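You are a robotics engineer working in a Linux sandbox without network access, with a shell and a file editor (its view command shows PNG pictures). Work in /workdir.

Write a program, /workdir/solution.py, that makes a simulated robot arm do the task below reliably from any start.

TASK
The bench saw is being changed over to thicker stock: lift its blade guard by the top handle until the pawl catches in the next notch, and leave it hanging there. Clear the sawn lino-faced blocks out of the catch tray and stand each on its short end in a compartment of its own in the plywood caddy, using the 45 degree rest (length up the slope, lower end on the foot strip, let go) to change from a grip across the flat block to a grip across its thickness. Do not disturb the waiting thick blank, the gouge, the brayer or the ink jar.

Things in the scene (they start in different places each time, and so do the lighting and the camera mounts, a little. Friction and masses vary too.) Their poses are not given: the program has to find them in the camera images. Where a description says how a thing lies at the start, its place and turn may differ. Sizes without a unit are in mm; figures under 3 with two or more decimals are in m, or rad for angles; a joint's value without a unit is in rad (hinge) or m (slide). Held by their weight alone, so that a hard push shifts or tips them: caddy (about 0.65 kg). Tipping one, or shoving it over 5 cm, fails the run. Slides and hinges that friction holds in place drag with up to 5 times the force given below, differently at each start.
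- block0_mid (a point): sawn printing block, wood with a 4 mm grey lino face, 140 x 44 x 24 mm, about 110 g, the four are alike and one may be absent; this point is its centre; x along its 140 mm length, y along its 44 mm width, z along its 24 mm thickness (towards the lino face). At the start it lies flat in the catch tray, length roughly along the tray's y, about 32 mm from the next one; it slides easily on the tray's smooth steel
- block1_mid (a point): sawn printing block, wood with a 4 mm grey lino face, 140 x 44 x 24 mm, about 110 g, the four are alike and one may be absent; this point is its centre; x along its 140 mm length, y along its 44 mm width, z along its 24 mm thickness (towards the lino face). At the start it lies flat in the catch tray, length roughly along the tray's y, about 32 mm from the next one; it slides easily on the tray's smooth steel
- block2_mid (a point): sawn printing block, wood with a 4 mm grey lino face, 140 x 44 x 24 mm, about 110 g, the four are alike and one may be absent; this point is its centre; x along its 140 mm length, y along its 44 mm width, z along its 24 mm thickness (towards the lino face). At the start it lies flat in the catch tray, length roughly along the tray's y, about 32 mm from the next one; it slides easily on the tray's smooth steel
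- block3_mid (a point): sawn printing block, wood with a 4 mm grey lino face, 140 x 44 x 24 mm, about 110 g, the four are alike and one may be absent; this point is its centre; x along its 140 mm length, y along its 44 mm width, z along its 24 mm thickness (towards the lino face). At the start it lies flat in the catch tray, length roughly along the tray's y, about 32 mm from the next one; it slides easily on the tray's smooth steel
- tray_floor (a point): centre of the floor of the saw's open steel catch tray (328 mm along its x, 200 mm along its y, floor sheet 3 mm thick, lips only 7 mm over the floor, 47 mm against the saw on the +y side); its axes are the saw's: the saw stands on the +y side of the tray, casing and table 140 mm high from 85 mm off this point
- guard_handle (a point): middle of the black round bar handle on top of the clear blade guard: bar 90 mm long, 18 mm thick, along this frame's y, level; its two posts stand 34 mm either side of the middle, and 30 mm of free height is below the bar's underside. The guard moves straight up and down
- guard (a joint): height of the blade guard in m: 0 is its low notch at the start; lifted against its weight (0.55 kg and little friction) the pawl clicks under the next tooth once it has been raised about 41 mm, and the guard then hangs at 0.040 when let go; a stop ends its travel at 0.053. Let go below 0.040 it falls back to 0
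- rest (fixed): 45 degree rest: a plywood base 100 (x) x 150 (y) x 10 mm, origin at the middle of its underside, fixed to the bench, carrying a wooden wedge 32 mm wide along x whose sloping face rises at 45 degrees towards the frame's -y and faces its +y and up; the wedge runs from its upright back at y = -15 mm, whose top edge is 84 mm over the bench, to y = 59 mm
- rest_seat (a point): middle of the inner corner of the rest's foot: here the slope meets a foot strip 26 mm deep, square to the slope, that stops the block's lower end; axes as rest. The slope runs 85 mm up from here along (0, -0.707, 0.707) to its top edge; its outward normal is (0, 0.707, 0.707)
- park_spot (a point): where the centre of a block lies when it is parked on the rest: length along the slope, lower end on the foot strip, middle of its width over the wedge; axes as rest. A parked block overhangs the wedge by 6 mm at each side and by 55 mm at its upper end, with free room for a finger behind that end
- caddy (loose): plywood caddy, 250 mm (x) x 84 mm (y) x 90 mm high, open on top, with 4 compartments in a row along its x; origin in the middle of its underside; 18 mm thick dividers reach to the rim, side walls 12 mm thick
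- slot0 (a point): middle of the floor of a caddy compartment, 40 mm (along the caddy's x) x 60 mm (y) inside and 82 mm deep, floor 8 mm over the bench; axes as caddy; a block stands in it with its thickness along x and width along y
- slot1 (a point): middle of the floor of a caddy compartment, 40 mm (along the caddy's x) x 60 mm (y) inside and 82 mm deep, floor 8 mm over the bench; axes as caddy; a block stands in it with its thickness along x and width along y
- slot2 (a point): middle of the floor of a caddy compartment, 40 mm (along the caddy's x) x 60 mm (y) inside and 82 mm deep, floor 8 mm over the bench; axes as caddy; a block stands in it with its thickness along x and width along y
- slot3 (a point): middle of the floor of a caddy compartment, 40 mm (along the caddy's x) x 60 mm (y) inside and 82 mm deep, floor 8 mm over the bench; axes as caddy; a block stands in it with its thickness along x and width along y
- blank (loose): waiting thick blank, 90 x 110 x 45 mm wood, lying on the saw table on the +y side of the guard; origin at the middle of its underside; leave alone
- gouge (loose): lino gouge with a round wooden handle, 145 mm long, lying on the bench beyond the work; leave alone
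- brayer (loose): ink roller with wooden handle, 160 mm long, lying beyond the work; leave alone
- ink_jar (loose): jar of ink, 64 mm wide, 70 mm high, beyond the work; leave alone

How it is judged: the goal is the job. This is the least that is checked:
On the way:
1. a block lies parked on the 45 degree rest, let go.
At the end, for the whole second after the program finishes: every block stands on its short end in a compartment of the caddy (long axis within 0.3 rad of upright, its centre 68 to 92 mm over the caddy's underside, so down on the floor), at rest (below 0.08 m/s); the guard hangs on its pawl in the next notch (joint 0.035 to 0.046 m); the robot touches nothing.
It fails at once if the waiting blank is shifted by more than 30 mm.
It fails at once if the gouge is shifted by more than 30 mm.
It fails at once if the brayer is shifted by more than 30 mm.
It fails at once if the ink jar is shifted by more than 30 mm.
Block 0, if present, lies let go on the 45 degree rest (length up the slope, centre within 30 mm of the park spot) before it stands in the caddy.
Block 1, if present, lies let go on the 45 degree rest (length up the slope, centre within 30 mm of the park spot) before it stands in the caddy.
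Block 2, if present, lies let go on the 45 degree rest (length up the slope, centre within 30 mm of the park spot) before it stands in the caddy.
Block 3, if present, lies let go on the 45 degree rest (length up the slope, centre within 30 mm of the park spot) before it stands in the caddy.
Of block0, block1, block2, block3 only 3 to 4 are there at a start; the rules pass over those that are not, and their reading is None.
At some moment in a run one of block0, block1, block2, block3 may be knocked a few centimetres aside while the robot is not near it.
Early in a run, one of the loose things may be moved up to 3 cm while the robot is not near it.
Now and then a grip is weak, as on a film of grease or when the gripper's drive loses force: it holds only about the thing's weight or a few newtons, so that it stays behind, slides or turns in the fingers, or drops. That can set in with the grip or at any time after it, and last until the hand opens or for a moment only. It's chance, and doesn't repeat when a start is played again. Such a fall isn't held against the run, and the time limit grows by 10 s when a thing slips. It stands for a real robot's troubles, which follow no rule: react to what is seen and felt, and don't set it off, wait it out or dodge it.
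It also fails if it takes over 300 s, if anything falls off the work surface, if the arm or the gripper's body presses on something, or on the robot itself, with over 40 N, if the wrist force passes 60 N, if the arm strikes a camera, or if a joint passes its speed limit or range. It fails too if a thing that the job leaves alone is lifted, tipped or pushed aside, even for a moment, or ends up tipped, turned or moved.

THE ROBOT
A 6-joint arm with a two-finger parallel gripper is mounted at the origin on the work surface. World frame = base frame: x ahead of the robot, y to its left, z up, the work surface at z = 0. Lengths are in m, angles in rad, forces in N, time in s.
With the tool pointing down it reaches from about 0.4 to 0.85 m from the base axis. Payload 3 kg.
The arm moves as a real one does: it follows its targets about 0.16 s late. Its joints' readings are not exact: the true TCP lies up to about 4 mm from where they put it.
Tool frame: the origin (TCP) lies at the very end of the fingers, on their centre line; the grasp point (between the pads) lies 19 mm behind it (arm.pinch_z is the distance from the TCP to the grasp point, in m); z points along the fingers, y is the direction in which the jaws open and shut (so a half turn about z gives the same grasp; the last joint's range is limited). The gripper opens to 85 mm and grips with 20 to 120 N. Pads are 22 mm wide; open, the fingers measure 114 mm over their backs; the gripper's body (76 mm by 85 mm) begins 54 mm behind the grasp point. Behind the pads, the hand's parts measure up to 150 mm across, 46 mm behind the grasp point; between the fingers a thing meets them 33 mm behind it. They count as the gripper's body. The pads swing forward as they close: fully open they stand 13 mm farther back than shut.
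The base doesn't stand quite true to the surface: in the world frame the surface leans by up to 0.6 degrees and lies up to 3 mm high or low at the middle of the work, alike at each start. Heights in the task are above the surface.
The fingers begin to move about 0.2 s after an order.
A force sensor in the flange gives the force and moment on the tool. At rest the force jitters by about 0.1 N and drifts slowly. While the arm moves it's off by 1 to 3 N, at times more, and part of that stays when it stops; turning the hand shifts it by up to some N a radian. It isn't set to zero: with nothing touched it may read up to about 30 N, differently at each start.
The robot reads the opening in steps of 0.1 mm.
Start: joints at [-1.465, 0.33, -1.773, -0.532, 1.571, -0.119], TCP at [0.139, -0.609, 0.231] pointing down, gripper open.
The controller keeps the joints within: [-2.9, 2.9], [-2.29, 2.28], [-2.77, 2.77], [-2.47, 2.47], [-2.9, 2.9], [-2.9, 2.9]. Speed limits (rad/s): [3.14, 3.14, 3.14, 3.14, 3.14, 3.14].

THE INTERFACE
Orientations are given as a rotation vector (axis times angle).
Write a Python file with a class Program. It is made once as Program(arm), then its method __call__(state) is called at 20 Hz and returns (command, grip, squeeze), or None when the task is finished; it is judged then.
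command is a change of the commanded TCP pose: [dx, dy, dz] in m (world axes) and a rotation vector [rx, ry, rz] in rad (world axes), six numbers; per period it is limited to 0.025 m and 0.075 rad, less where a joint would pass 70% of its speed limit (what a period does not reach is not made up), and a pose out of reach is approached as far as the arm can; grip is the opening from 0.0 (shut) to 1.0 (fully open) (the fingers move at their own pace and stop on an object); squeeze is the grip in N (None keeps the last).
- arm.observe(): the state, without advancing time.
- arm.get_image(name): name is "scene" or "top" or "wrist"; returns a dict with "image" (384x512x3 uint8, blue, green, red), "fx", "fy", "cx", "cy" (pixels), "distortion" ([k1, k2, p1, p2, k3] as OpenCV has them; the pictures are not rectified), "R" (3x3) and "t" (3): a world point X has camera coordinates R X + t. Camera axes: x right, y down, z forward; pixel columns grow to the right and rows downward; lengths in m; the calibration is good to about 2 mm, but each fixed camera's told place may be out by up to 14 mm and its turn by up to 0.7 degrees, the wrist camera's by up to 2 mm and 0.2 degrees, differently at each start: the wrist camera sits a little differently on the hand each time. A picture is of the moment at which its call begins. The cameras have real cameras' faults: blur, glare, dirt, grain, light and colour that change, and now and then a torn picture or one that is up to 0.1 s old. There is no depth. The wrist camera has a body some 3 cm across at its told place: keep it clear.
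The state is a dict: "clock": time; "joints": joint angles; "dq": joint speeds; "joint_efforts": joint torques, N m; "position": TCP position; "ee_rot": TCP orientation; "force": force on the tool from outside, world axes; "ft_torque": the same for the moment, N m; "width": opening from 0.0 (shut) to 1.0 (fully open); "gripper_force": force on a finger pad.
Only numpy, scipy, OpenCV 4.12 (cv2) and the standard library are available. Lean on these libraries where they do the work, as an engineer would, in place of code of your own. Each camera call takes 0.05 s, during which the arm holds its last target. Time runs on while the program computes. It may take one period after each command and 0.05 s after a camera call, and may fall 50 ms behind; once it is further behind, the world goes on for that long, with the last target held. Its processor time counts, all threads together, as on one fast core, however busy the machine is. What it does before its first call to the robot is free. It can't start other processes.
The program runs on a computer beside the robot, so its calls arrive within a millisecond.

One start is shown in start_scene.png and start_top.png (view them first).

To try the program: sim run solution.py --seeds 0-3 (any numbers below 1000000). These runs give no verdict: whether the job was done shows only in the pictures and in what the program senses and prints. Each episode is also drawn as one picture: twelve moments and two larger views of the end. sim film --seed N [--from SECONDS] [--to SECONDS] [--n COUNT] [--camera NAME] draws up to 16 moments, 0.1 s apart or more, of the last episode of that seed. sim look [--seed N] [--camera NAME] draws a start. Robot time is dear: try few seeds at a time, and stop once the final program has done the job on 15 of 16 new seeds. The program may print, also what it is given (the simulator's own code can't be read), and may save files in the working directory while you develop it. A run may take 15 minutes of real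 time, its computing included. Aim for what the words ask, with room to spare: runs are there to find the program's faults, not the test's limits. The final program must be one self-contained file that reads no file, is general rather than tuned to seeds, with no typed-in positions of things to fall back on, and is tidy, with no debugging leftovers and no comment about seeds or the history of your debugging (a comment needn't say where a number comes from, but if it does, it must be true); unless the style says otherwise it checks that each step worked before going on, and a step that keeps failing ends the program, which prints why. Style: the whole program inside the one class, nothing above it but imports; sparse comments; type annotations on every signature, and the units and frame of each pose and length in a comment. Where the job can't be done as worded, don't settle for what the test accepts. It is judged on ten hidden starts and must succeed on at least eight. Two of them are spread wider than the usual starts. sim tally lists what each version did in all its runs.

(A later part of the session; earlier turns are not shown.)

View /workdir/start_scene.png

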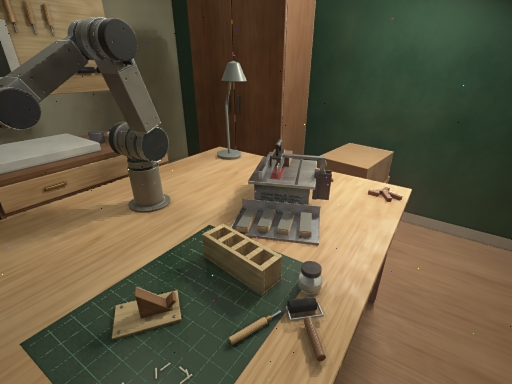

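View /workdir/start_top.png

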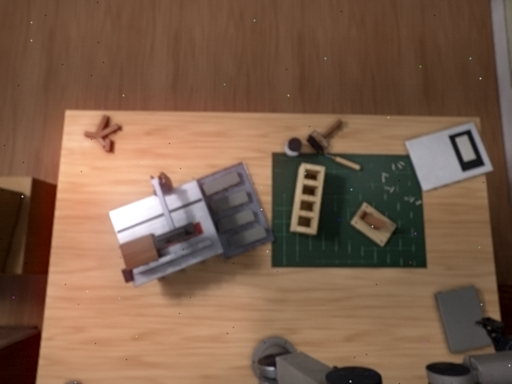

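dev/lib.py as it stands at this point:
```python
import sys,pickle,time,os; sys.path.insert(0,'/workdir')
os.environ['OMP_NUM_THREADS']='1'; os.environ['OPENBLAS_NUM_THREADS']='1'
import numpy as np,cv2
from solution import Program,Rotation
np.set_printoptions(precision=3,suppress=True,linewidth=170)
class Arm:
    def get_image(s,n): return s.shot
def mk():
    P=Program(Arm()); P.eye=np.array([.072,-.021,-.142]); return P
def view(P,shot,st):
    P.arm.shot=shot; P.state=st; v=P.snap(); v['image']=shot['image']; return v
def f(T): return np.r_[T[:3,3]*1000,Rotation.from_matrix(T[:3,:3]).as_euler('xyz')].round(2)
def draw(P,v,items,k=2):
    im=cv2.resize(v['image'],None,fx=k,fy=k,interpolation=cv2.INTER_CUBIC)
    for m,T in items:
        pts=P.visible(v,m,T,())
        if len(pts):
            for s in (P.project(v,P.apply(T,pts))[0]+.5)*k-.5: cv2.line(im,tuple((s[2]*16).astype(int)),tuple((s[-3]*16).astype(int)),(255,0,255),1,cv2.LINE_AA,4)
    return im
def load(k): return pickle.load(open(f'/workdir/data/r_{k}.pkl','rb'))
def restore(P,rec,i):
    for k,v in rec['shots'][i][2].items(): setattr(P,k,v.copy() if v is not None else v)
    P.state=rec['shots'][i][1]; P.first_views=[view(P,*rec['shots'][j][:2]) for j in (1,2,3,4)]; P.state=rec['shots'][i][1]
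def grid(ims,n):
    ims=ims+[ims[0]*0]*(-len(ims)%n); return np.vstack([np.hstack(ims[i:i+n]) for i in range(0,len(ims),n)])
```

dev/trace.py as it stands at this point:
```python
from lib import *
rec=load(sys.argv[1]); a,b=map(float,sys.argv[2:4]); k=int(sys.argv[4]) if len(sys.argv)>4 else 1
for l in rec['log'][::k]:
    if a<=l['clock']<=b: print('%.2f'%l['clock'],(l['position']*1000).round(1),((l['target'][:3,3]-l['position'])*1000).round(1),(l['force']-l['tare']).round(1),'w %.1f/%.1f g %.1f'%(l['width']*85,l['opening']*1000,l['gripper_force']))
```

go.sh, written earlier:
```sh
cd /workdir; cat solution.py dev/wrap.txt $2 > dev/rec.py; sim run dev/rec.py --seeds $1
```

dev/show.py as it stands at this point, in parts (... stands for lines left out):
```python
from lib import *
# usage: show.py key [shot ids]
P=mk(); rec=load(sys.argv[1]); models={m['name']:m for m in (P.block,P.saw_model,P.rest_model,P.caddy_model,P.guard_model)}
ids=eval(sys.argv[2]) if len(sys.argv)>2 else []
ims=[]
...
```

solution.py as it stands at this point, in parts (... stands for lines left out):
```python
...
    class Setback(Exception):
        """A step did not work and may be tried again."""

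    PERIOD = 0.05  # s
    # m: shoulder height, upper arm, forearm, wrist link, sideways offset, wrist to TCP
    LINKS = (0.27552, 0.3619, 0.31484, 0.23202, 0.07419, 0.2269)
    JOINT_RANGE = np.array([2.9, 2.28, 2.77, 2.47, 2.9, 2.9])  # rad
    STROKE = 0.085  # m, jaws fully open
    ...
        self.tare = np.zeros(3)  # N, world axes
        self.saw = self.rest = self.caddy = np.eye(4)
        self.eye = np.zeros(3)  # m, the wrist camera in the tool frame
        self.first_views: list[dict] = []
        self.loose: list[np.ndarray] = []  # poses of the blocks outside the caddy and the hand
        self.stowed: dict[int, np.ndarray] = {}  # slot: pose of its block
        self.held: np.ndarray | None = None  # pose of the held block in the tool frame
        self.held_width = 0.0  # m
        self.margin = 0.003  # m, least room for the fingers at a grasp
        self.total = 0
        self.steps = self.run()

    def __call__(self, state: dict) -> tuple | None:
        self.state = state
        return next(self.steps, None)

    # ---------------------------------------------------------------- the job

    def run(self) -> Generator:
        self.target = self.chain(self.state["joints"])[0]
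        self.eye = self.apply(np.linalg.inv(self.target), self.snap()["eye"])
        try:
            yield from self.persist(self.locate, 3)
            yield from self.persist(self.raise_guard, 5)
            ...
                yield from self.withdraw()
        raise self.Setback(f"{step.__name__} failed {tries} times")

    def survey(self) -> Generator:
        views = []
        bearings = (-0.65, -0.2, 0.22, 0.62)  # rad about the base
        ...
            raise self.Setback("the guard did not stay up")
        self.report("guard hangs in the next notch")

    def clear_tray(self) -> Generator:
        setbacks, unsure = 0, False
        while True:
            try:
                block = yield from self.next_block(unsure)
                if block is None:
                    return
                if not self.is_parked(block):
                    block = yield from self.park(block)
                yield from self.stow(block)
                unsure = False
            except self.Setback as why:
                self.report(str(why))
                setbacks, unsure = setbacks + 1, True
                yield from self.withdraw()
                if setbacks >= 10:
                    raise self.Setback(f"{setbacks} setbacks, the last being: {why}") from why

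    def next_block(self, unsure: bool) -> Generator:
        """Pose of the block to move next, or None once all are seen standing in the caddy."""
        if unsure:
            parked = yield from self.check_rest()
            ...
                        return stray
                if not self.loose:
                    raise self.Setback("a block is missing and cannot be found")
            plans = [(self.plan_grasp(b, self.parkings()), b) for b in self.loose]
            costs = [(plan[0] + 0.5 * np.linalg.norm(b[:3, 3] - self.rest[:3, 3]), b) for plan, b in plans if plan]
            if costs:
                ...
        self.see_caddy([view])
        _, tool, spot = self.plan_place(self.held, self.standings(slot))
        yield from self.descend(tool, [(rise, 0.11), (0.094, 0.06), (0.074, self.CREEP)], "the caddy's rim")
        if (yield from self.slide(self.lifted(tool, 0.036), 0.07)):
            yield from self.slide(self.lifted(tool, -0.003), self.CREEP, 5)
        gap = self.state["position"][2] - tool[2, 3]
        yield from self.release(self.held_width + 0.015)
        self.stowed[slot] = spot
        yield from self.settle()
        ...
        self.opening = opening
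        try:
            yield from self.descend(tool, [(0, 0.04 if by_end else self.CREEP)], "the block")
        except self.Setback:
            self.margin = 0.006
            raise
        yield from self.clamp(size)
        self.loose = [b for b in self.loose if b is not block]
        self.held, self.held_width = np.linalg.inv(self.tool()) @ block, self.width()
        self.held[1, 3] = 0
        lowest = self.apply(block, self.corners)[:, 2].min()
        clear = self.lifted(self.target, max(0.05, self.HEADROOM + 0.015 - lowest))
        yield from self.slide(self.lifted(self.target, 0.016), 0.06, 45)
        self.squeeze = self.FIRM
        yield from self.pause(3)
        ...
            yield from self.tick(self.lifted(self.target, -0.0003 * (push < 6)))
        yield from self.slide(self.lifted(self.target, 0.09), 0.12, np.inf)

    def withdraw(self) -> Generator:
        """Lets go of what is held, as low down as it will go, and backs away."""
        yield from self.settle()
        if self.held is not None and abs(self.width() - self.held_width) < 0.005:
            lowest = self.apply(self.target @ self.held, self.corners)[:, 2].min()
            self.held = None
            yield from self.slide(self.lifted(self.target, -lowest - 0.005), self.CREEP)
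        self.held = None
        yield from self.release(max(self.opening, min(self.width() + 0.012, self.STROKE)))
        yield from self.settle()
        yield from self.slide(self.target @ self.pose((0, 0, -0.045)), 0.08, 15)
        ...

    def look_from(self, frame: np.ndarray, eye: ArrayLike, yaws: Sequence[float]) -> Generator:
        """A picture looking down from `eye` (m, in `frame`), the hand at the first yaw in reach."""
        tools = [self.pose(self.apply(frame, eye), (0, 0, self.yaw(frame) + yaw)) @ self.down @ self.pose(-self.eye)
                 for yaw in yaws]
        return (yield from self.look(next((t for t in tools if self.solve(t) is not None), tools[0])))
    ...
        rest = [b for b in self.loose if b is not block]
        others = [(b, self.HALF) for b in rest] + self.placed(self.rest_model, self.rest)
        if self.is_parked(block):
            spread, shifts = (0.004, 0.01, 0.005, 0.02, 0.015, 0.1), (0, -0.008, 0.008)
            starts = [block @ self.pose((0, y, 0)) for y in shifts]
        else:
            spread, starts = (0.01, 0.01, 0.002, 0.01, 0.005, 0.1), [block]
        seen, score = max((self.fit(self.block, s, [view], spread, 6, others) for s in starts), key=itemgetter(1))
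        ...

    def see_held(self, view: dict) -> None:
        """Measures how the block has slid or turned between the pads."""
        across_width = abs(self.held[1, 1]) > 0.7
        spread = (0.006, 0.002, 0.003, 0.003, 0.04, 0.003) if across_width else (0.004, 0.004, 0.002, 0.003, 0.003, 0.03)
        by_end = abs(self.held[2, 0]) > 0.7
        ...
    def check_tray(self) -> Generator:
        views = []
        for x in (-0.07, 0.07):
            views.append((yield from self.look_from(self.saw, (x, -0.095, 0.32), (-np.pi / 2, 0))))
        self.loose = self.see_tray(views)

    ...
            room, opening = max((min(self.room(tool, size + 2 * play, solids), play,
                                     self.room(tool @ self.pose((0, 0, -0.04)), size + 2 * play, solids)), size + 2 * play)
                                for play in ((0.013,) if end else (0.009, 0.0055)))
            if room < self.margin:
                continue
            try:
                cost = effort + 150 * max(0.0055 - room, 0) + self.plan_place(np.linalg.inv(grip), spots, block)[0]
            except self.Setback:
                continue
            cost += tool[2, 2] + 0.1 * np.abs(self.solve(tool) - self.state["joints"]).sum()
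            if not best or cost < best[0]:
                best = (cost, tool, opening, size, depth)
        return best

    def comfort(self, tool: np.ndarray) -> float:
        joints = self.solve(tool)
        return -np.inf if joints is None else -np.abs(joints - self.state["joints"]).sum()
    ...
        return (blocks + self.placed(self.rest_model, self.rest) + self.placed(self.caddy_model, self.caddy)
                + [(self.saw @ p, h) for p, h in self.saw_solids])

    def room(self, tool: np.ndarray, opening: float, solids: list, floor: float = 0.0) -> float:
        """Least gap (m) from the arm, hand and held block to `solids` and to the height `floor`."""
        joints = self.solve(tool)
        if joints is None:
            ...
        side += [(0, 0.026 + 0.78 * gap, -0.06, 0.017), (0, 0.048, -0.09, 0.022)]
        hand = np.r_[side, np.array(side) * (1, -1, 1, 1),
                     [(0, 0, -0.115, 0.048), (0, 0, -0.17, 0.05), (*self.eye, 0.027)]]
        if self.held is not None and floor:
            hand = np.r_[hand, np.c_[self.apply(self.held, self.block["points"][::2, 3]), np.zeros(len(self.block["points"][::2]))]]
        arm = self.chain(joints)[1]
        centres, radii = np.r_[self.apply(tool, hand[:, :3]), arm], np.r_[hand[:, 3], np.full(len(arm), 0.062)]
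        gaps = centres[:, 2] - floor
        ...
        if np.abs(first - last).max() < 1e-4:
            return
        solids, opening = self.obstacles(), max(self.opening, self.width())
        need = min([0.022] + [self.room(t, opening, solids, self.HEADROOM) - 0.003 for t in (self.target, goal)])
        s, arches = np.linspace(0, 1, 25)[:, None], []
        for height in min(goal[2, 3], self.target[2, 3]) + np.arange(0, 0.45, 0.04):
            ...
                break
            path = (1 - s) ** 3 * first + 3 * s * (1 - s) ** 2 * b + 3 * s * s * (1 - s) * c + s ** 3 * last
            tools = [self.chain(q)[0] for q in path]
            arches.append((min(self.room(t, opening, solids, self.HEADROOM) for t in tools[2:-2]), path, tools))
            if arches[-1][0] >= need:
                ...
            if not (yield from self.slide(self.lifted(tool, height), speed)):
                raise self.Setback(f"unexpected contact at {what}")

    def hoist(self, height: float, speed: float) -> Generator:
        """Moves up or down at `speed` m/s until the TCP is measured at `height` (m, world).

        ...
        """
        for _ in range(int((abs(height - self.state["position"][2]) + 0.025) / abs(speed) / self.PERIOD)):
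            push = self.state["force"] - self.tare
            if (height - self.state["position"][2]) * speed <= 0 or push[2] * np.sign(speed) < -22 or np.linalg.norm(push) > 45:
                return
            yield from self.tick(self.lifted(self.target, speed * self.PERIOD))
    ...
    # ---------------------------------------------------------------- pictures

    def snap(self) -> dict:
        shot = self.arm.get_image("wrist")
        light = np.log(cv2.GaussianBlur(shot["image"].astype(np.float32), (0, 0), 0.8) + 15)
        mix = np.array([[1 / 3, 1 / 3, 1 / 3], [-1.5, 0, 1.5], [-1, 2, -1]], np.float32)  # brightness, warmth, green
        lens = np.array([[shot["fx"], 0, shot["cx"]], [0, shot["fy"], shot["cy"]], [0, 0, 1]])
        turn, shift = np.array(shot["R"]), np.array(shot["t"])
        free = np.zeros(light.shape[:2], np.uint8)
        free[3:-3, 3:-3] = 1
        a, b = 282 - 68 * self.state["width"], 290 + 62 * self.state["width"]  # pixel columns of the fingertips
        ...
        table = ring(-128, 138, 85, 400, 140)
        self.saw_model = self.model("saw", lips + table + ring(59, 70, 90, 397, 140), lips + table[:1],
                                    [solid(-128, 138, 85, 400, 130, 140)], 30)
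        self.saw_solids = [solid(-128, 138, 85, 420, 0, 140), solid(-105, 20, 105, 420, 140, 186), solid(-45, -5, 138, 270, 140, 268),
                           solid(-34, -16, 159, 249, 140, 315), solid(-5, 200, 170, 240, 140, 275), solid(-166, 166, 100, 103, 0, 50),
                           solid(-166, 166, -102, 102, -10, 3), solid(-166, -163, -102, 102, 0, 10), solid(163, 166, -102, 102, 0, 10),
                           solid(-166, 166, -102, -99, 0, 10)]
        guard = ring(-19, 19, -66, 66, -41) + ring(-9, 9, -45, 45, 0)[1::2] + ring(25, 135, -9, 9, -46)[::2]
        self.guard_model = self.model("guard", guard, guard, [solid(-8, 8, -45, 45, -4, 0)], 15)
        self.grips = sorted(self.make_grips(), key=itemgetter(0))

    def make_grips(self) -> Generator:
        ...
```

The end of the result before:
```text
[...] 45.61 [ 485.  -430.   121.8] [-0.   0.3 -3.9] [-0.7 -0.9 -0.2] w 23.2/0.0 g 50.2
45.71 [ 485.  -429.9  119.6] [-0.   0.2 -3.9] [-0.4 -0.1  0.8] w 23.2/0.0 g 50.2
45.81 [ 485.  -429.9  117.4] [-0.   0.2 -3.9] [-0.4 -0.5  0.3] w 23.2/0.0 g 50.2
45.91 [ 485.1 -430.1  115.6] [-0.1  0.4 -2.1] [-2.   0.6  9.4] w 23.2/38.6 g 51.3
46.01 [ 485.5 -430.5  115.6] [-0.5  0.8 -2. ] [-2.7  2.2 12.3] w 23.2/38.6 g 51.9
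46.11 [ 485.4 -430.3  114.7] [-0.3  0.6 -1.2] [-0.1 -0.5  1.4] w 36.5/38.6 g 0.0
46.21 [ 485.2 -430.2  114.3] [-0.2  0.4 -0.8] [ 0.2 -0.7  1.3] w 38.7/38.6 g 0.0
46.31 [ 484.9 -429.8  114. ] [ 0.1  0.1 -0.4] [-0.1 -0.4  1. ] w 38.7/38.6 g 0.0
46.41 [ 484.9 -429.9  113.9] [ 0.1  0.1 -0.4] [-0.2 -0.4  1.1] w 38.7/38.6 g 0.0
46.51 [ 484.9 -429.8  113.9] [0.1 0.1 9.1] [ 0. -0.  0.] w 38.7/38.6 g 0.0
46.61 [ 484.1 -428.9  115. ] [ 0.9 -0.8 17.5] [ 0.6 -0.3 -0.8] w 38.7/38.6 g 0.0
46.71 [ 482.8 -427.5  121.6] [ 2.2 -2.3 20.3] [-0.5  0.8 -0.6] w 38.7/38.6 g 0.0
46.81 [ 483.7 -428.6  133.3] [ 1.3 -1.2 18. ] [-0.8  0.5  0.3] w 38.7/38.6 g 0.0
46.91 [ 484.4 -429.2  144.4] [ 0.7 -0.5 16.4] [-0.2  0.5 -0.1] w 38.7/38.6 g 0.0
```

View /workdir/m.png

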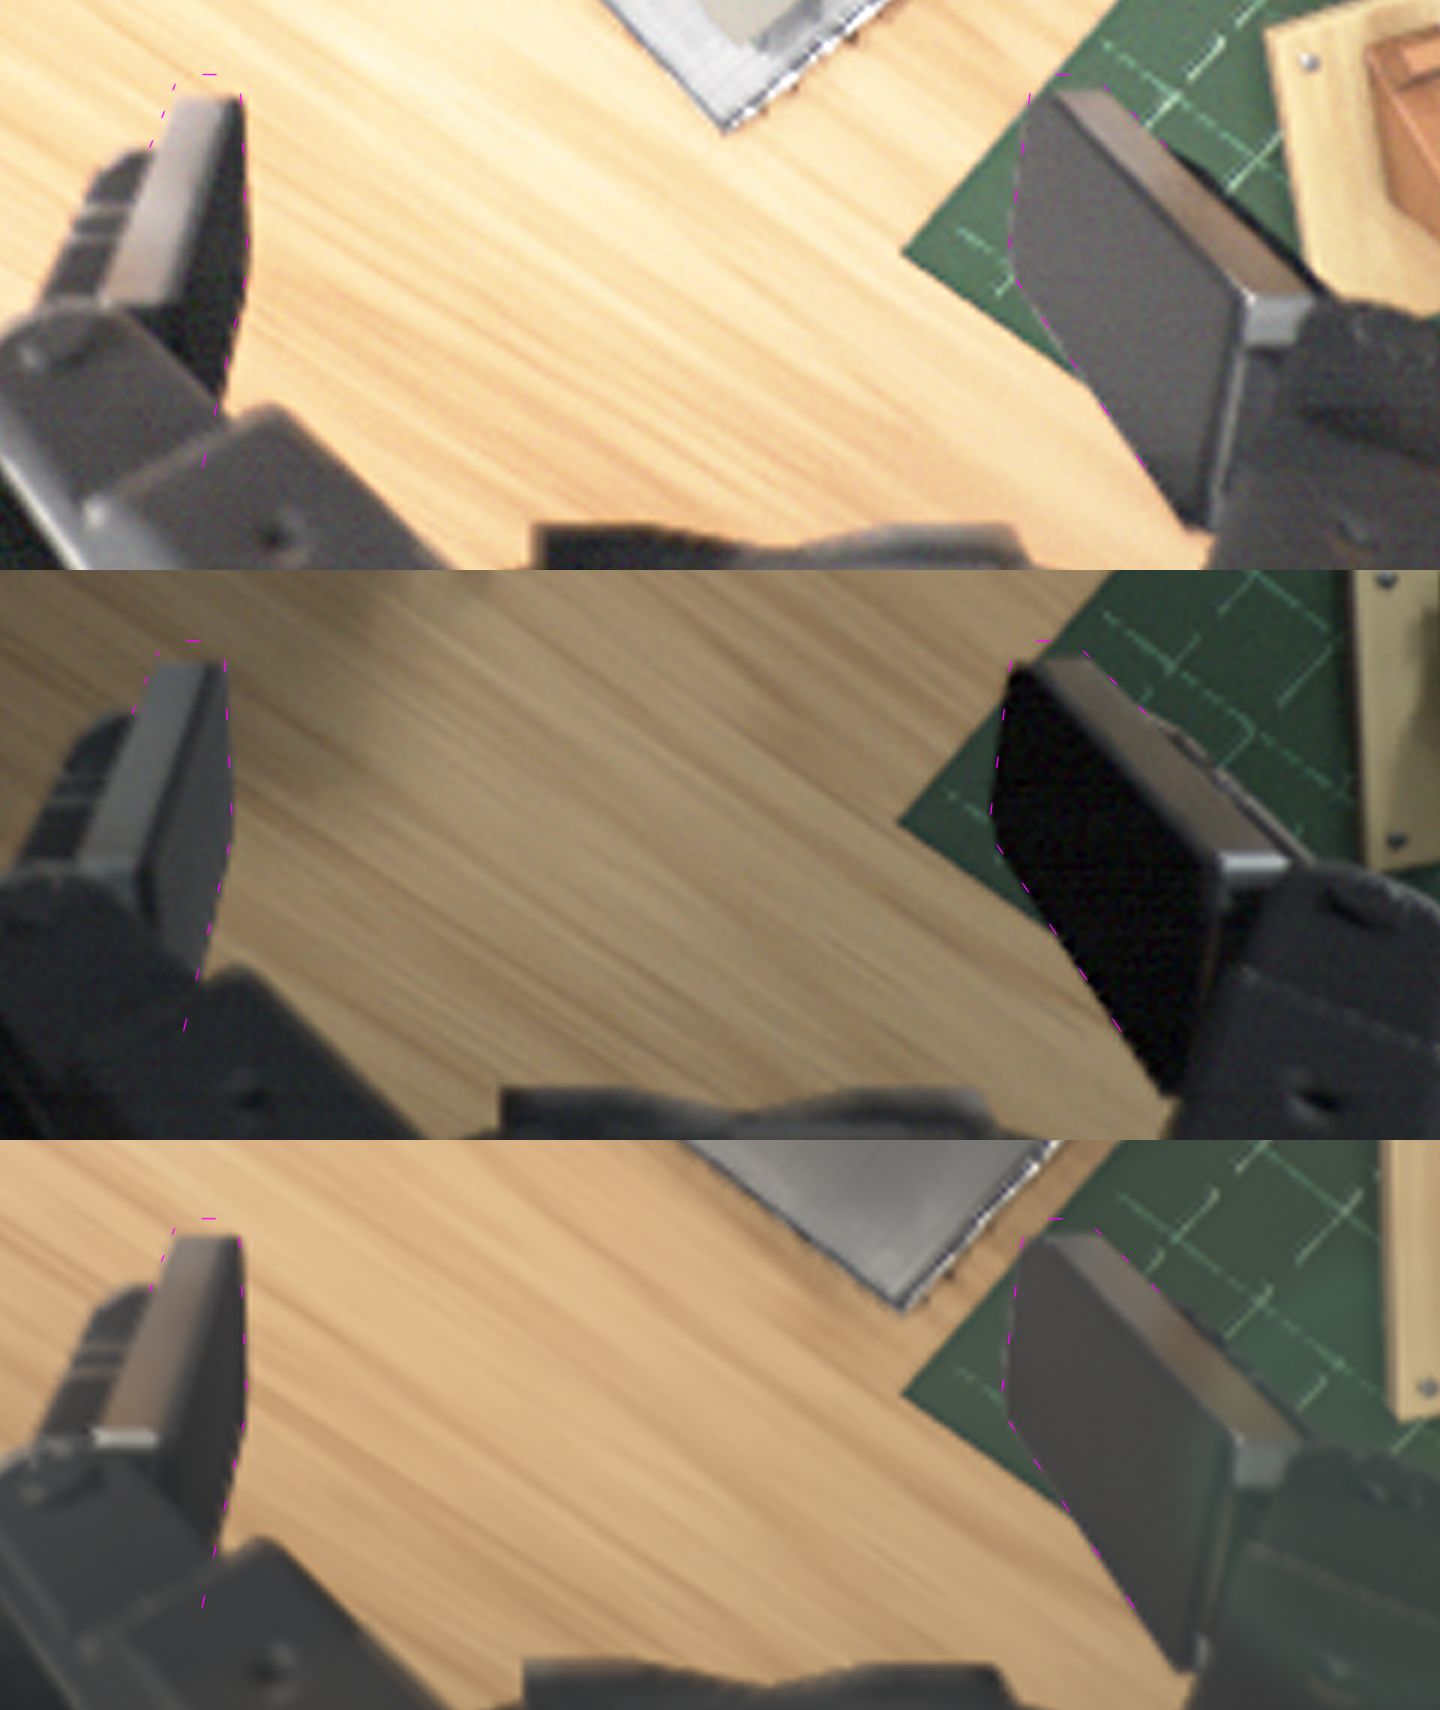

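```bash
cd /workdir; python3 - <<'E'
s=open('solution.py').read()
def rep(a,b,new):
    global s
    i=s.index(a); j=s.index(b,i); s=s[:i]+new+s[j:]
def sub(a,new):
    global s
    assert s.count(a)==1,(a,s.count(a)); s=s.replace(a,new)
sub("""        self.eye = self.apply(np.linalg.inv(self.target), self.snap()["eye"])
""","""        self.calibrate()
""")
sub("""        self.first_views: list""","""        self.eye_error = 0.0  # m along the tool's y, from the camera's told place to its true one
        self.first_views: list""")
sub("""        self.total = 0
""","""        self.missed: list[np.ndarray] = []  # points where a pick has failed
        self.total = 0
""")
sub("""    def survey(self)""",'''    def calibrate(self) -> None:
        """Finds the wrist camera's sideways mounting error from its picture of the open fingers."""
        view, tool = self.snap(), self.tool()
        view["free"][:] = 1
        self.eye = self.apply(np.linalg.inv(tool), view["eye"])
        seen, score = self.fit(self.fingers, tool, [view], (0.002, 0.003, 0.002, 1e-5, 1e-5, 1e-5), 5)
        if score > self.SEEN:
            self.eye_error = np.clip((np.linalg.inv(seen) @ tool)[1, 3], -0.003, 0.003)

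    def survey(self)''')
rep("    def clear_tray","    def next_block",'''    def clear_tray(self) -> Generator:
        setbacks, unsure = 0, False
        while True:
            try:
                block = yield from self.next_block(unsure)
                if block is None:
                    return
                if not self.is_parked(block):
                    yield from self.pick(block, self.parkings())
                    block = yield from self.park()
                yield from self.stow(block)
                setbacks, unsure = 0, False
            except self.Setback as why:
                self.report(str(why))
                setbacks, unsure = setbacks + 1, True
                yield from self.recover()
                if setbacks >= 6:
                    raise self.Setback(f"{setbacks} setbacks in a row, the last being: {why}") from why

''')
rep("            plans = [(self.plan_grasp","            if costs:",'''            costs = []
            for block in self.loose:
                if plan := self.plan_grasp(block, self.parkings()):
                    misses = sum(np.linalg.norm(block[:3, 3] - p) < 0.02 for p in self.missed)
                    costs.append((plan[0] + misses + 0.5 * np.linalg.norm(block[:3, 3] - self.rest[:3, 3]), block))
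''')
rep("    def park(","    def stow",'''    def park(self) -> Generator:
        """Lays the held block on the rest and returns its pose there."""
        hover = self.lifted(self.plan_place(self.held, self.parkings())[1], 0.07)
        self.see_held((yield from self.look(hover)))
        _, tool, spot = self.plan_place(self.held, self.parkings())
        tool = self.pose(0.003 * (self.rest @ self.seat)[:3, 0]) @ tool  # meet the slope before the foot strip
        yield from self.travel(self.lifted(tool, 0.06), 0.2)
        yield from self.descend(tool, [(0.022, 0.08), (0.012, self.CREEP)], "the rest")
        gap = yield from self.touch_down(tool)
        yield from self.release(self.held_width + 0.026)
        self.loose.append(spot)
        yield from self.slide(self.target @ self.pose((0, 0, -0.06)), 0.18, 15)
        self.report(f"block let go on the rest, {1000 * gap:+.1f} mm from the expected height")
        return spot

''')
rep("        if (yield from self.slide(self.lifted(tool, 0.036), 0.07))","        yield from self.release(self.held_width + 0.015)",'''        if (yield from self.slide(self.lifted(tool, 0.04), 0.07)) and (yield from self.slide(self.lifted(tool, 0.006), self.CREEP)):
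            yield from self.touch_down(tool)
        gap = self.state["position"][2] - tool[2, 3]
''')
sub("""        except self.Setback:
            self.margin = 0.006
            raise
        yield from self.clamp(size)
""","""            yield from self.clamp(size)
        except self.Setback:
            self.missed.append(block[:3, 3])
            raise
""")
sub("""        self.margin = 0.003  # m, least room for the fingers at a grasp
""","")
sub("            if room < self.margin:","            if room < (0.005 if self.misses(block) > 1 else 0.003):")
sub("""                    misses = sum(np.linalg.norm(block[:3, 3] - p) < 0.02 for p in self.missed)
                    costs.append((plan[0] + misses + 0.5""","""                    costs.append((plan[0] + self.misses(block) + 0.5""")
sub("    def comfort(",'''    def misses(self, block: np.ndarray) -> int:
        return sum(np.linalg.norm(block[:3, 3] - point) < 0.015 for point in self.missed)

    def comfort(''')
rep("        lowest = self.apply(block, self.corners)[:, 2].min()","        yield from self.slide(self.lifted(self.target, 0.016)",'''        rise = max(0.05, self.HEADROOM + 0.02 - self.apply(block, self.corners)[:, 2].min())
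        ways = [self.lifted(self.target @ self.pose((x, 0, 0)), rise) for x in (0, 0.02, -0.02, 0.04, -0.04)]
        clear = ways[np.argmax([min(self.room(way, size, self.obstacles(), self.held), 0.022) for way in ways])]
''')
rep("    def withdraw","        self.held = None\n        yield from self.release(max",'''    def recover(self) -> Generator:
        """Empties the hand, onto the rest if a block is still in it."""
        if self.held is not None:
            try:
                yield from self.slide(self.lifted(self.target, 0.05), 0.08, 30)
                yield from self.park()
            except self.Setback as why:
                self.report(str(why))
        yield from self.withdraw()

    def withdraw(self) -> Generator:
        """Lets go of what is held, as low down as it will go, and backs away."""
        held, self.held = self.held, None
        yield from self.settle()
        if held is not None:
            lowest = self.apply(self.target @ held, self.corners)[:, 2].min()
            yield from self.slide(self.lifted(self.target, -lowest - 0.005), self.CREEP)
''')
sub("        self.held = None\n        yield from self.release(max","        yield from self.release(max")
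rep("        tools = [self.pose(self.apply(frame, eye)","    def find(",'''        for rise, yaw in itertools.product((0, 0.05, 0.1, 0.15), yaws):
            camera = self.pose(self.apply(frame, eye) + (0, 0, rise), (0, 0, self.yaw(frame) + yaw))
            tool = camera @ self.down @ self.pose(-self.eye)
            if self.room(tool, self.STROKE, self.obstacles()) > 0.018:
                return (yield from self.look(tool))
        raise self.Setback("there is no place to look from")

''')
sub("""            spread, shifts = (0.004, 0.01, 0.005, 0.02, 0.015, 0.1), (0, -0.008, 0.008)
            starts = [block @ self.pose((0, y, 0)) for y in shifts]
""","""            spread, shifts = (0.004, 0.01, 0.005, 0.02, 0.04, 0.1), (0, -0.006, 0.006, -0.012, 0.012)
            starts = [block @ self.pose((0, y, z)) for y in shifts for z in shifts]
""")
sub("""        across_width = abs""","""        view["free"][3:280, 225:345] = 1
        across_width = abs""")
sub("(x, -0.095, 0.32)","(x, -0.06, 0.33)")
sub("solids: list, floor: float = 0.0) -> float:\n        \"\"\"Least gap (m) from the arm, hand and held block to `solids` and to the height `floor`.\"\"\"",
    "solids: list, held: np.ndarray | None = None,\n             floor: float = 0.0) -> float:\n        \"\"\"Least gap (m) from the arm, the hand and a block at `held` (tool frame) to `solids` and the height `floor`.\"\"\"")
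rep("        if self.held is not None and floor:","        arm = self.chain(joints)[1]",'''        if held is not None:
            hand = np.r_[hand, np.pad(self.apply(held, self.block["points"][:, 3]), ((0, 0), (0, 1)))]
''')
s=s.replace("opening, solids, self.HEADROOM)","opening, solids, self.held, self.HEADROOM)")
sub("np.linalg.norm(push) > 45","np.linalg.norm(push) > 54")
sub("    def hoist(",'''    def touch_down(self, tool: np.ndarray) -> Generator:
        """Lowers the held block until it is felt to land; returns the height (m) over `tool` there."""
        yield from self.slide(self.lifted(tool, -0.011), 0.015, 3.5)
        return self.state["position"][2] - tool[2, 3]

    def hoist(''')
sub("""        shot = self.arm.get_image("wrist")
        light = np.log(cv2.GaussianBlur(shot["image"].astype(np.float32), (0, 0), 0.8) + 15)
""","""        \"\"\"A view: the median of three wrist pictures, with its camera and the pixels the hand leaves free.\"\"\"
        shots = [self.arm.get_image("wrist") for _ in range(3)]
        a, b, c = (shot["image"] for shot in shots)
        image, shot = np.maximum(np.minimum(a, b), np.minimum(np.maximum(a, b), c)), shots[1]
        light = np.log(cv2.GaussianBlur(image.astype(np.float32), (0, 0), 0.8) + 15)
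""")
sub("""        turn, shift = np.array(shot["R"]), np.array(shot["t"])
""","""        turn = np.array(shot["R"])
        shift = shot["t"] - self.eye_error * turn @ self.tool()[:3, 1]
""")
sub("[solid(-128, 138, 85, 420, 0, 140), ","[solid(-128, 138, 85, 420, 115, 140), solid(-128, 138, 103, 420, 0, 140), ")
sub("""        self.grips = sorted""","""        pads = [edge for y in (-42.5, 42.5) for edge in (((-11, y, -14), (9, y, -14)), ((-11, y, -14), (-11, y, -42)))]
        self.fingers = self.model("fingers", pads, pads, [], 5)
        self.grips = sorted""")
sub("""        self.state = state
        return next(self.steps, None)""","""        self.state = state
        if state["clock"] > self.TIME_LIMIT:
            self.report("giving up: out of time")
            return None
        return next(self.steps, None)""")
sub("    PERIOD = 0.05  # s\n","    PERIOD = 0.05  # s\n    TIME_LIMIT = 297.0  # s\n")
open('solution.py','w').write(s)
w=open('dev/wrap.txt').read()
w=w.replace("target=s.target)))","target=s.target, eye_error=s.eye_error)))")
open('dev/wrap.txt','w').write(w)
w=open('dev/show.py').read()
w=w.replace("P.guard_model)","P.guard_model,P.fingers)").replace("        im=draw(","        P.eye_error=ctx.get('eye_error',0); im=draw(")
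open('dev/show.py','w').write(w)
E
cat > dev/t10.py <<'E'
from lib import *
for k in ['00439b18','00110be1','00051a68','003bf2e8','00983ac2']:
    P=mk(); rec=load(k); view(P,*rec['shots'][0][:2]); fit=P.fit
    def ff(*a): r=fit(*a); print(round(r[1],2),end=' '); return r
    P.fit=ff; P.calibrate(); print(P.eye_error)
E
python3 dev/t10.py; python3 dev/trace.py 003bf2e8 87 90 3
cat > dev/inj.txt <<'E'

Rec = Program
class Program(Rec):
    """Drops blocks on purpose, to exercise the recovery."""
    def __init__(s, arm):
        Rec.__init__(s, arm); s.npick = 0; s.t0 = None; s.plan = None
    def pick(s, *a, **k):
        yield from Rec.pick(s, *a, **k)
        s.npick += 1
        if s.plan is None:
            s.rng = np.random.default_rng(int(abs(s.rec['log'][0]['force'][0]) * 1e6)); s.plan = dict(side=NS, end=NE)
        kind = 'end' if k.get('by_end') else 'side'
        s.t0 = None
        if s.plan[kind] > 0:
            s.plan[kind] -= 1; s.t0 = s.state['clock'] + s.rng.uniform(0, 3.0 if kind == 'side' else 3.6); s.kind = kind
    def tick(s, t):
        if s.t0 is not None and s.state['clock'] > s.t0 and s.held is not None:
            s.t0 = None; s.report(f'INJECT drop {s.kind} at {s.state["position"].round(3)}')
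            keep = s.opening; s.opening = s.held_width + 0.012
            for i in range(6): yield from Rec.tick(s, t)
            s.opening = keep
            for i in range(12): yield from Rec.tick(s, t)
        yield from Rec.tick(s, t)
NS, NE = 2, 2
E
bash dev/go.sh 1-4 dev/inj.txt
```

```text
0.74 -0.00019984263583910987
0.78 0.0017179569167188981
0.73 2.0593976677748955e-05
0.76 0.0003464218431313417
0.76 0.0004921971664082774
87.01 [623.  284.8  11.8] [ 0.3 -0.  -0.5] [-0.2  0.1 -0.4] w 44.2/0.0 g 0.0
87.16 [623.1 284.9  12. ] [ 0.1 -0.1 -0.7] [-0.2  0.2 -0.3] w 43.3/0.0 g 20.6
87.31 [623.1 284.9  12. ] [ 0.1 -0.1  2. ] [-0.1  0.1 -0.5] w 43.3/0.0 g 20.6
87.46 [623.3 284.9  12.5] [-0.  -0.1  9.5] [ 0.4 -0.  -2.1] w 43.3/0.0 g 20.5
87.61 [624.  285.2  20.6] [-0.7 -0.4  6.7] [-0.  -0.1 -1.3] w 42.5/0.0 g 51.8
87.76 [624.8 285.5  27.5] [-1.6 -0.7  5.5] [ 0.5  0.1 -1.3] w 42.5/0.0 g 51.8
87.91 [624.8 285.4  35.7] [-1.6 -0.7 14.1] [ 0.2  0.5 -2.4] w 42.5/0.0 g 51.9
88.06 [624.  285.2  50.7] [-0.8 -0.4 16. ] [ 0.3 -0.2 -1.6] w 42.5/0.0 g 51.9
88.21 [623.3 285.   66.9] [-0.1 -0.2 16.7] [ 0.7 -0.6 -2.1] w 42.5/0.0 g 51.9
88.36 [621.6 284.4  82.2] [ 1.6  0.4 18.3] [-0.2  0.2 -1.6] w 42.5/0.0 g 51.9
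88.51 [620.9 284.2  95.7] [ 3.9 -1.  12.1] [ 0.3  1.  -1.3] w 42.5/0.0 g 51.9
88.66 [623.  283.8 107.8] [  7.3 -11.3  17.5] [-1.2  1.2 -2. ] w 42.5/0.0 g 51.9
88.81 [629.1 272.  124.1] [ 10.8 -27.8  17. ] [ 0.2  1.5 -1.9] w 42.5/0.0 g 51.7
88.96 [638.4 245.3 139.9] [ 11.8 -42.1  13.8] [-0.9  1.8 -1.7] w 42.5/0.0 g 51.7
89.11 [648.7 205.5 152.4] [ 10.4 -53.1  10.5] [ 0.3  1.2 -2.1] w 42.5/0.0 g 51.7
89.26 [657.6 155.6 162. ] [  6.9 -61.4   8.1] [ 0.2  1.7 -2.1] w 42.5/0.0 g 51.7
89.41 [663.3  98.2 169.3] [  1.7 -67.1   6.1] [ 0.9  0.8 -1.2] w 42.5/0.0 g 51.7
89.56 [664.2  35.7 174.8] [ -4.6 -70.1   4.7] [ 0.4  0.6 -0.9] w 42.5/0.0 g 51.7
89.71 [659.3 -29.5 179. ] [-11.1 -70.5   3.3] [ 1.6  0.1 -2.6] w 42.5/0.0 g 51.7
89.86 [648.7 -94.5 182.2] [-17.3 -68.5   2. ] [2.  1.7 5.3] w 42.5/0.0 g 52.6
seed 1: ran (261.39 s, 7.39 s of it while the program computed)
  peaks (forces smoothed over 0.04 s; joint_speed as a share of its limit): {'wrist_N': 33.68, 'joint_speed': 0.56}
  printed:
      17.4 s  guard hangs in the next notch
      27.1 s  INJECT drop side at [0.543 0.149 0.132]
      27.8 s  the block slipped out of the fingers
      49.3 s  INJECT drop side at [ 0.526 -0.142  0.155]
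      50.0 s  the block slipped out of the fingers
      61.3 s  INJECT drop end at [ 0.511 -0.161  0.169]
      61.9 s  the block slipped out of the fingers
      75.0 s  INJECT drop end at [ 0.39  -0.288  0.222]
      75.6 s  the block slipped out of the fingers
      96.3 s  block let go on the rest, -5.6 mm from the expected height
     113.4 s  block stands in compartment 1, let go -2.0 mm from the expected height
     130.1 s  block let go on the rest, -8.1 mm from the expected height
     146.7 s  block stands in compartment 0, let go +3.3 mm from the expected height
     166.0 s  found a stray block at [0.551 0.08  0.016]
     179.9 s  block let go on the rest, -8.1 mm from the expected height
     197.8 s  block stands in compartment 3, let go -1.8 mm from the expected height
     219.2 s  found a stray block at [ 0.345 -0.515  0.024]
     234.3 s  block let go on the rest, -4.9 mm from the expected height
     250.2 s  block stands in compartment 2, let go +0.1 mm from the expected height
     259.5 s  done: guard raised, 4 blocks in the caddy
    rec 00110be1
seed 2: ran (246.81 s, 17.36 s of it while the program computed)
  peaks (forces smoothed over 0.04 s; joint_speed as a share of its limit): {'wrist_N': 53.46, 'joint_speed': 0.55}
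  printed:
      18.4 s  guard hangs in the next notch
      48.8 s  INJECT drop side at [ 0.563 -0.105  0.16 ]
      49.4 s  the block slipped out of the fingers
      62.6 s  INJECT drop end at [ 0.594 -0.266  0.225]
      63.4 s  the block slipped out of the fingers
      87.7 s  found a stray block at [ 0.494 -0.224  0.016]
      87.7 s  dragging a block 12 mm aside
     112.9 s  found a stray block at [ 0.494 -0.226  0.013]
     112.9 s  dragging a block 12 mm aside
     139.3 s  found a stray block at [ 0.495 -0.227  0.013]
     139.3 s  dragging a block 12 mm aside
     166.0 s  found a stray block at [ 0.497 -0.228  0.013]
     166.0 s  dragging a block 12 mm aside
     173.0 s  no block has room for the fingers
     196.9 s  found a stray block at [ 0.499 -0.229  0.013]
     196.9 s  no block has room for the fingers, and none can be dragged
     220.5 s  found a stray block at [ 0.499 -0.229  0.014]
     220.5 s  no block has room for the fingers, and none can be dragged
     243.7 s  found a stray block at [ 0.499 -0.229  0.014]
     243.7 s  no block has room for the fingers, and none can be dragged
     245.2 s  giving up: 6 setbacks in a row, the last being: no block has room for the fingers, and none can be dragged
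    rec 00051a68
seed 3: ran (298.47 s, 12.53 s of it while the program computed)
  peaks (forces smoothed over 0.04 s; joint_speed as a share of its limit): {'wrist_N': 29.66, 'joint_speed': 0.55}
  printed:
      18.2 s  guard hangs in the next notch
      28.6 s  INJECT drop side at [ 0.609 -0.057  0.154]
      29.2 s  the block slipped out of the fingers
      47.5 s  the block slipped out of the fingers
      64.5 s  INJECT drop side at [0.452 0.152 0.144]
      65.2 s  the block slipped out of the fingers
      89.3 s  found a stray block at [0.431 0.078 0.019]
     103.6 s  block let go on the rest, -4.2 mm from the expected height
     112.3 s  INJECT drop end at [ 0.615 -0.155  0.234]
     113.0 s  the block slipped out of the fingers
     138.5 s  found a stray block at [ 0.563 -0.163  0.021]
     152.1 s  block let go on the rest, +2.6 mm from the expected height
     160.1 s  INJECT drop end at [ 0.556 -0.308  0.223]
     160.8 s  the block slipped out of the fingers
     187.1 s  found a stray block at [ 0.461 -0.24   0.013]
     199.7 s  block let go on the rest, -0.7 mm from the expected height
     217.2 s  block stands in compartment 3, let go -0.9 mm from the expected height
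     238.2 s  found a stray block at [ 0.638 -0.201  0.021]
     250.2 s  block let go on the rest, +10.8 mm from the expected height
     267.4 s  block stands in compartment 1, let go -1.8 mm from the expected height
     285.6 s  block let go on the rest, -3.8 mm from the expected height
     297.1 s  giving up: out of time
    rec 003bf2e8
seed 4: ran (209.86 s, 6.16 s of it while the program computed)
  peaks (forces smoothed over 0.04 s; joint_speed as a share of its limit): {'wrist_N': 32.03, 'joint_speed': 0.55}
  printed:
      17.9 s  guard hangs in the next notch
      28.3 s  INJECT drop side at [ 0.539 -0.03   0.15 ]
      28.9 s  the block slipped out of the fingers
      49.6 s  INJECT drop side at [0.391 0.164 0.086]
      50.3 s  the block slipped out of the fingers
      71.4 s  block let go on the rest, -8.4 mm from the expected height
      82.1 s  INJECT drop end at [ 0.526 -0.377  0.223]
      82.8 s  the block slipped out of the fingers
     102.9 s  block let go on the rest, -6.3 mm from the expected height
     112.4 s  INJECT drop end at [ 0.531 -0.328  0.223]
     113.1 s  the block slipped out of the fingers
     136.9 s  found a stray block at [ 0.488 -0.027  0.013]
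     149.5 s  block let go on the rest, -1.9 mm from the expected height
     165.9 s  block stands in compartment 1, let go -1.5 mm from the expected height
     182.7 s  block let go on the rest, -4.8 mm from the expected height
     199.8 s  block stands in compartment 0, let go -3.3 mm from the expected height
     207.9 s  done: guard raised, 4 blocks in the caddy
    rec 00983ac2
seed 1 drawn, picture: /workdir/pics/film_16_1.png
seed 2 drawn, picture: /workdir/pics/film_16_2.png
seed 3 drawn, picture: /workdir/pics/film_16_3.png
seed 4 drawn, picture: /workdir/pics/film_16_4.png
4 run
```

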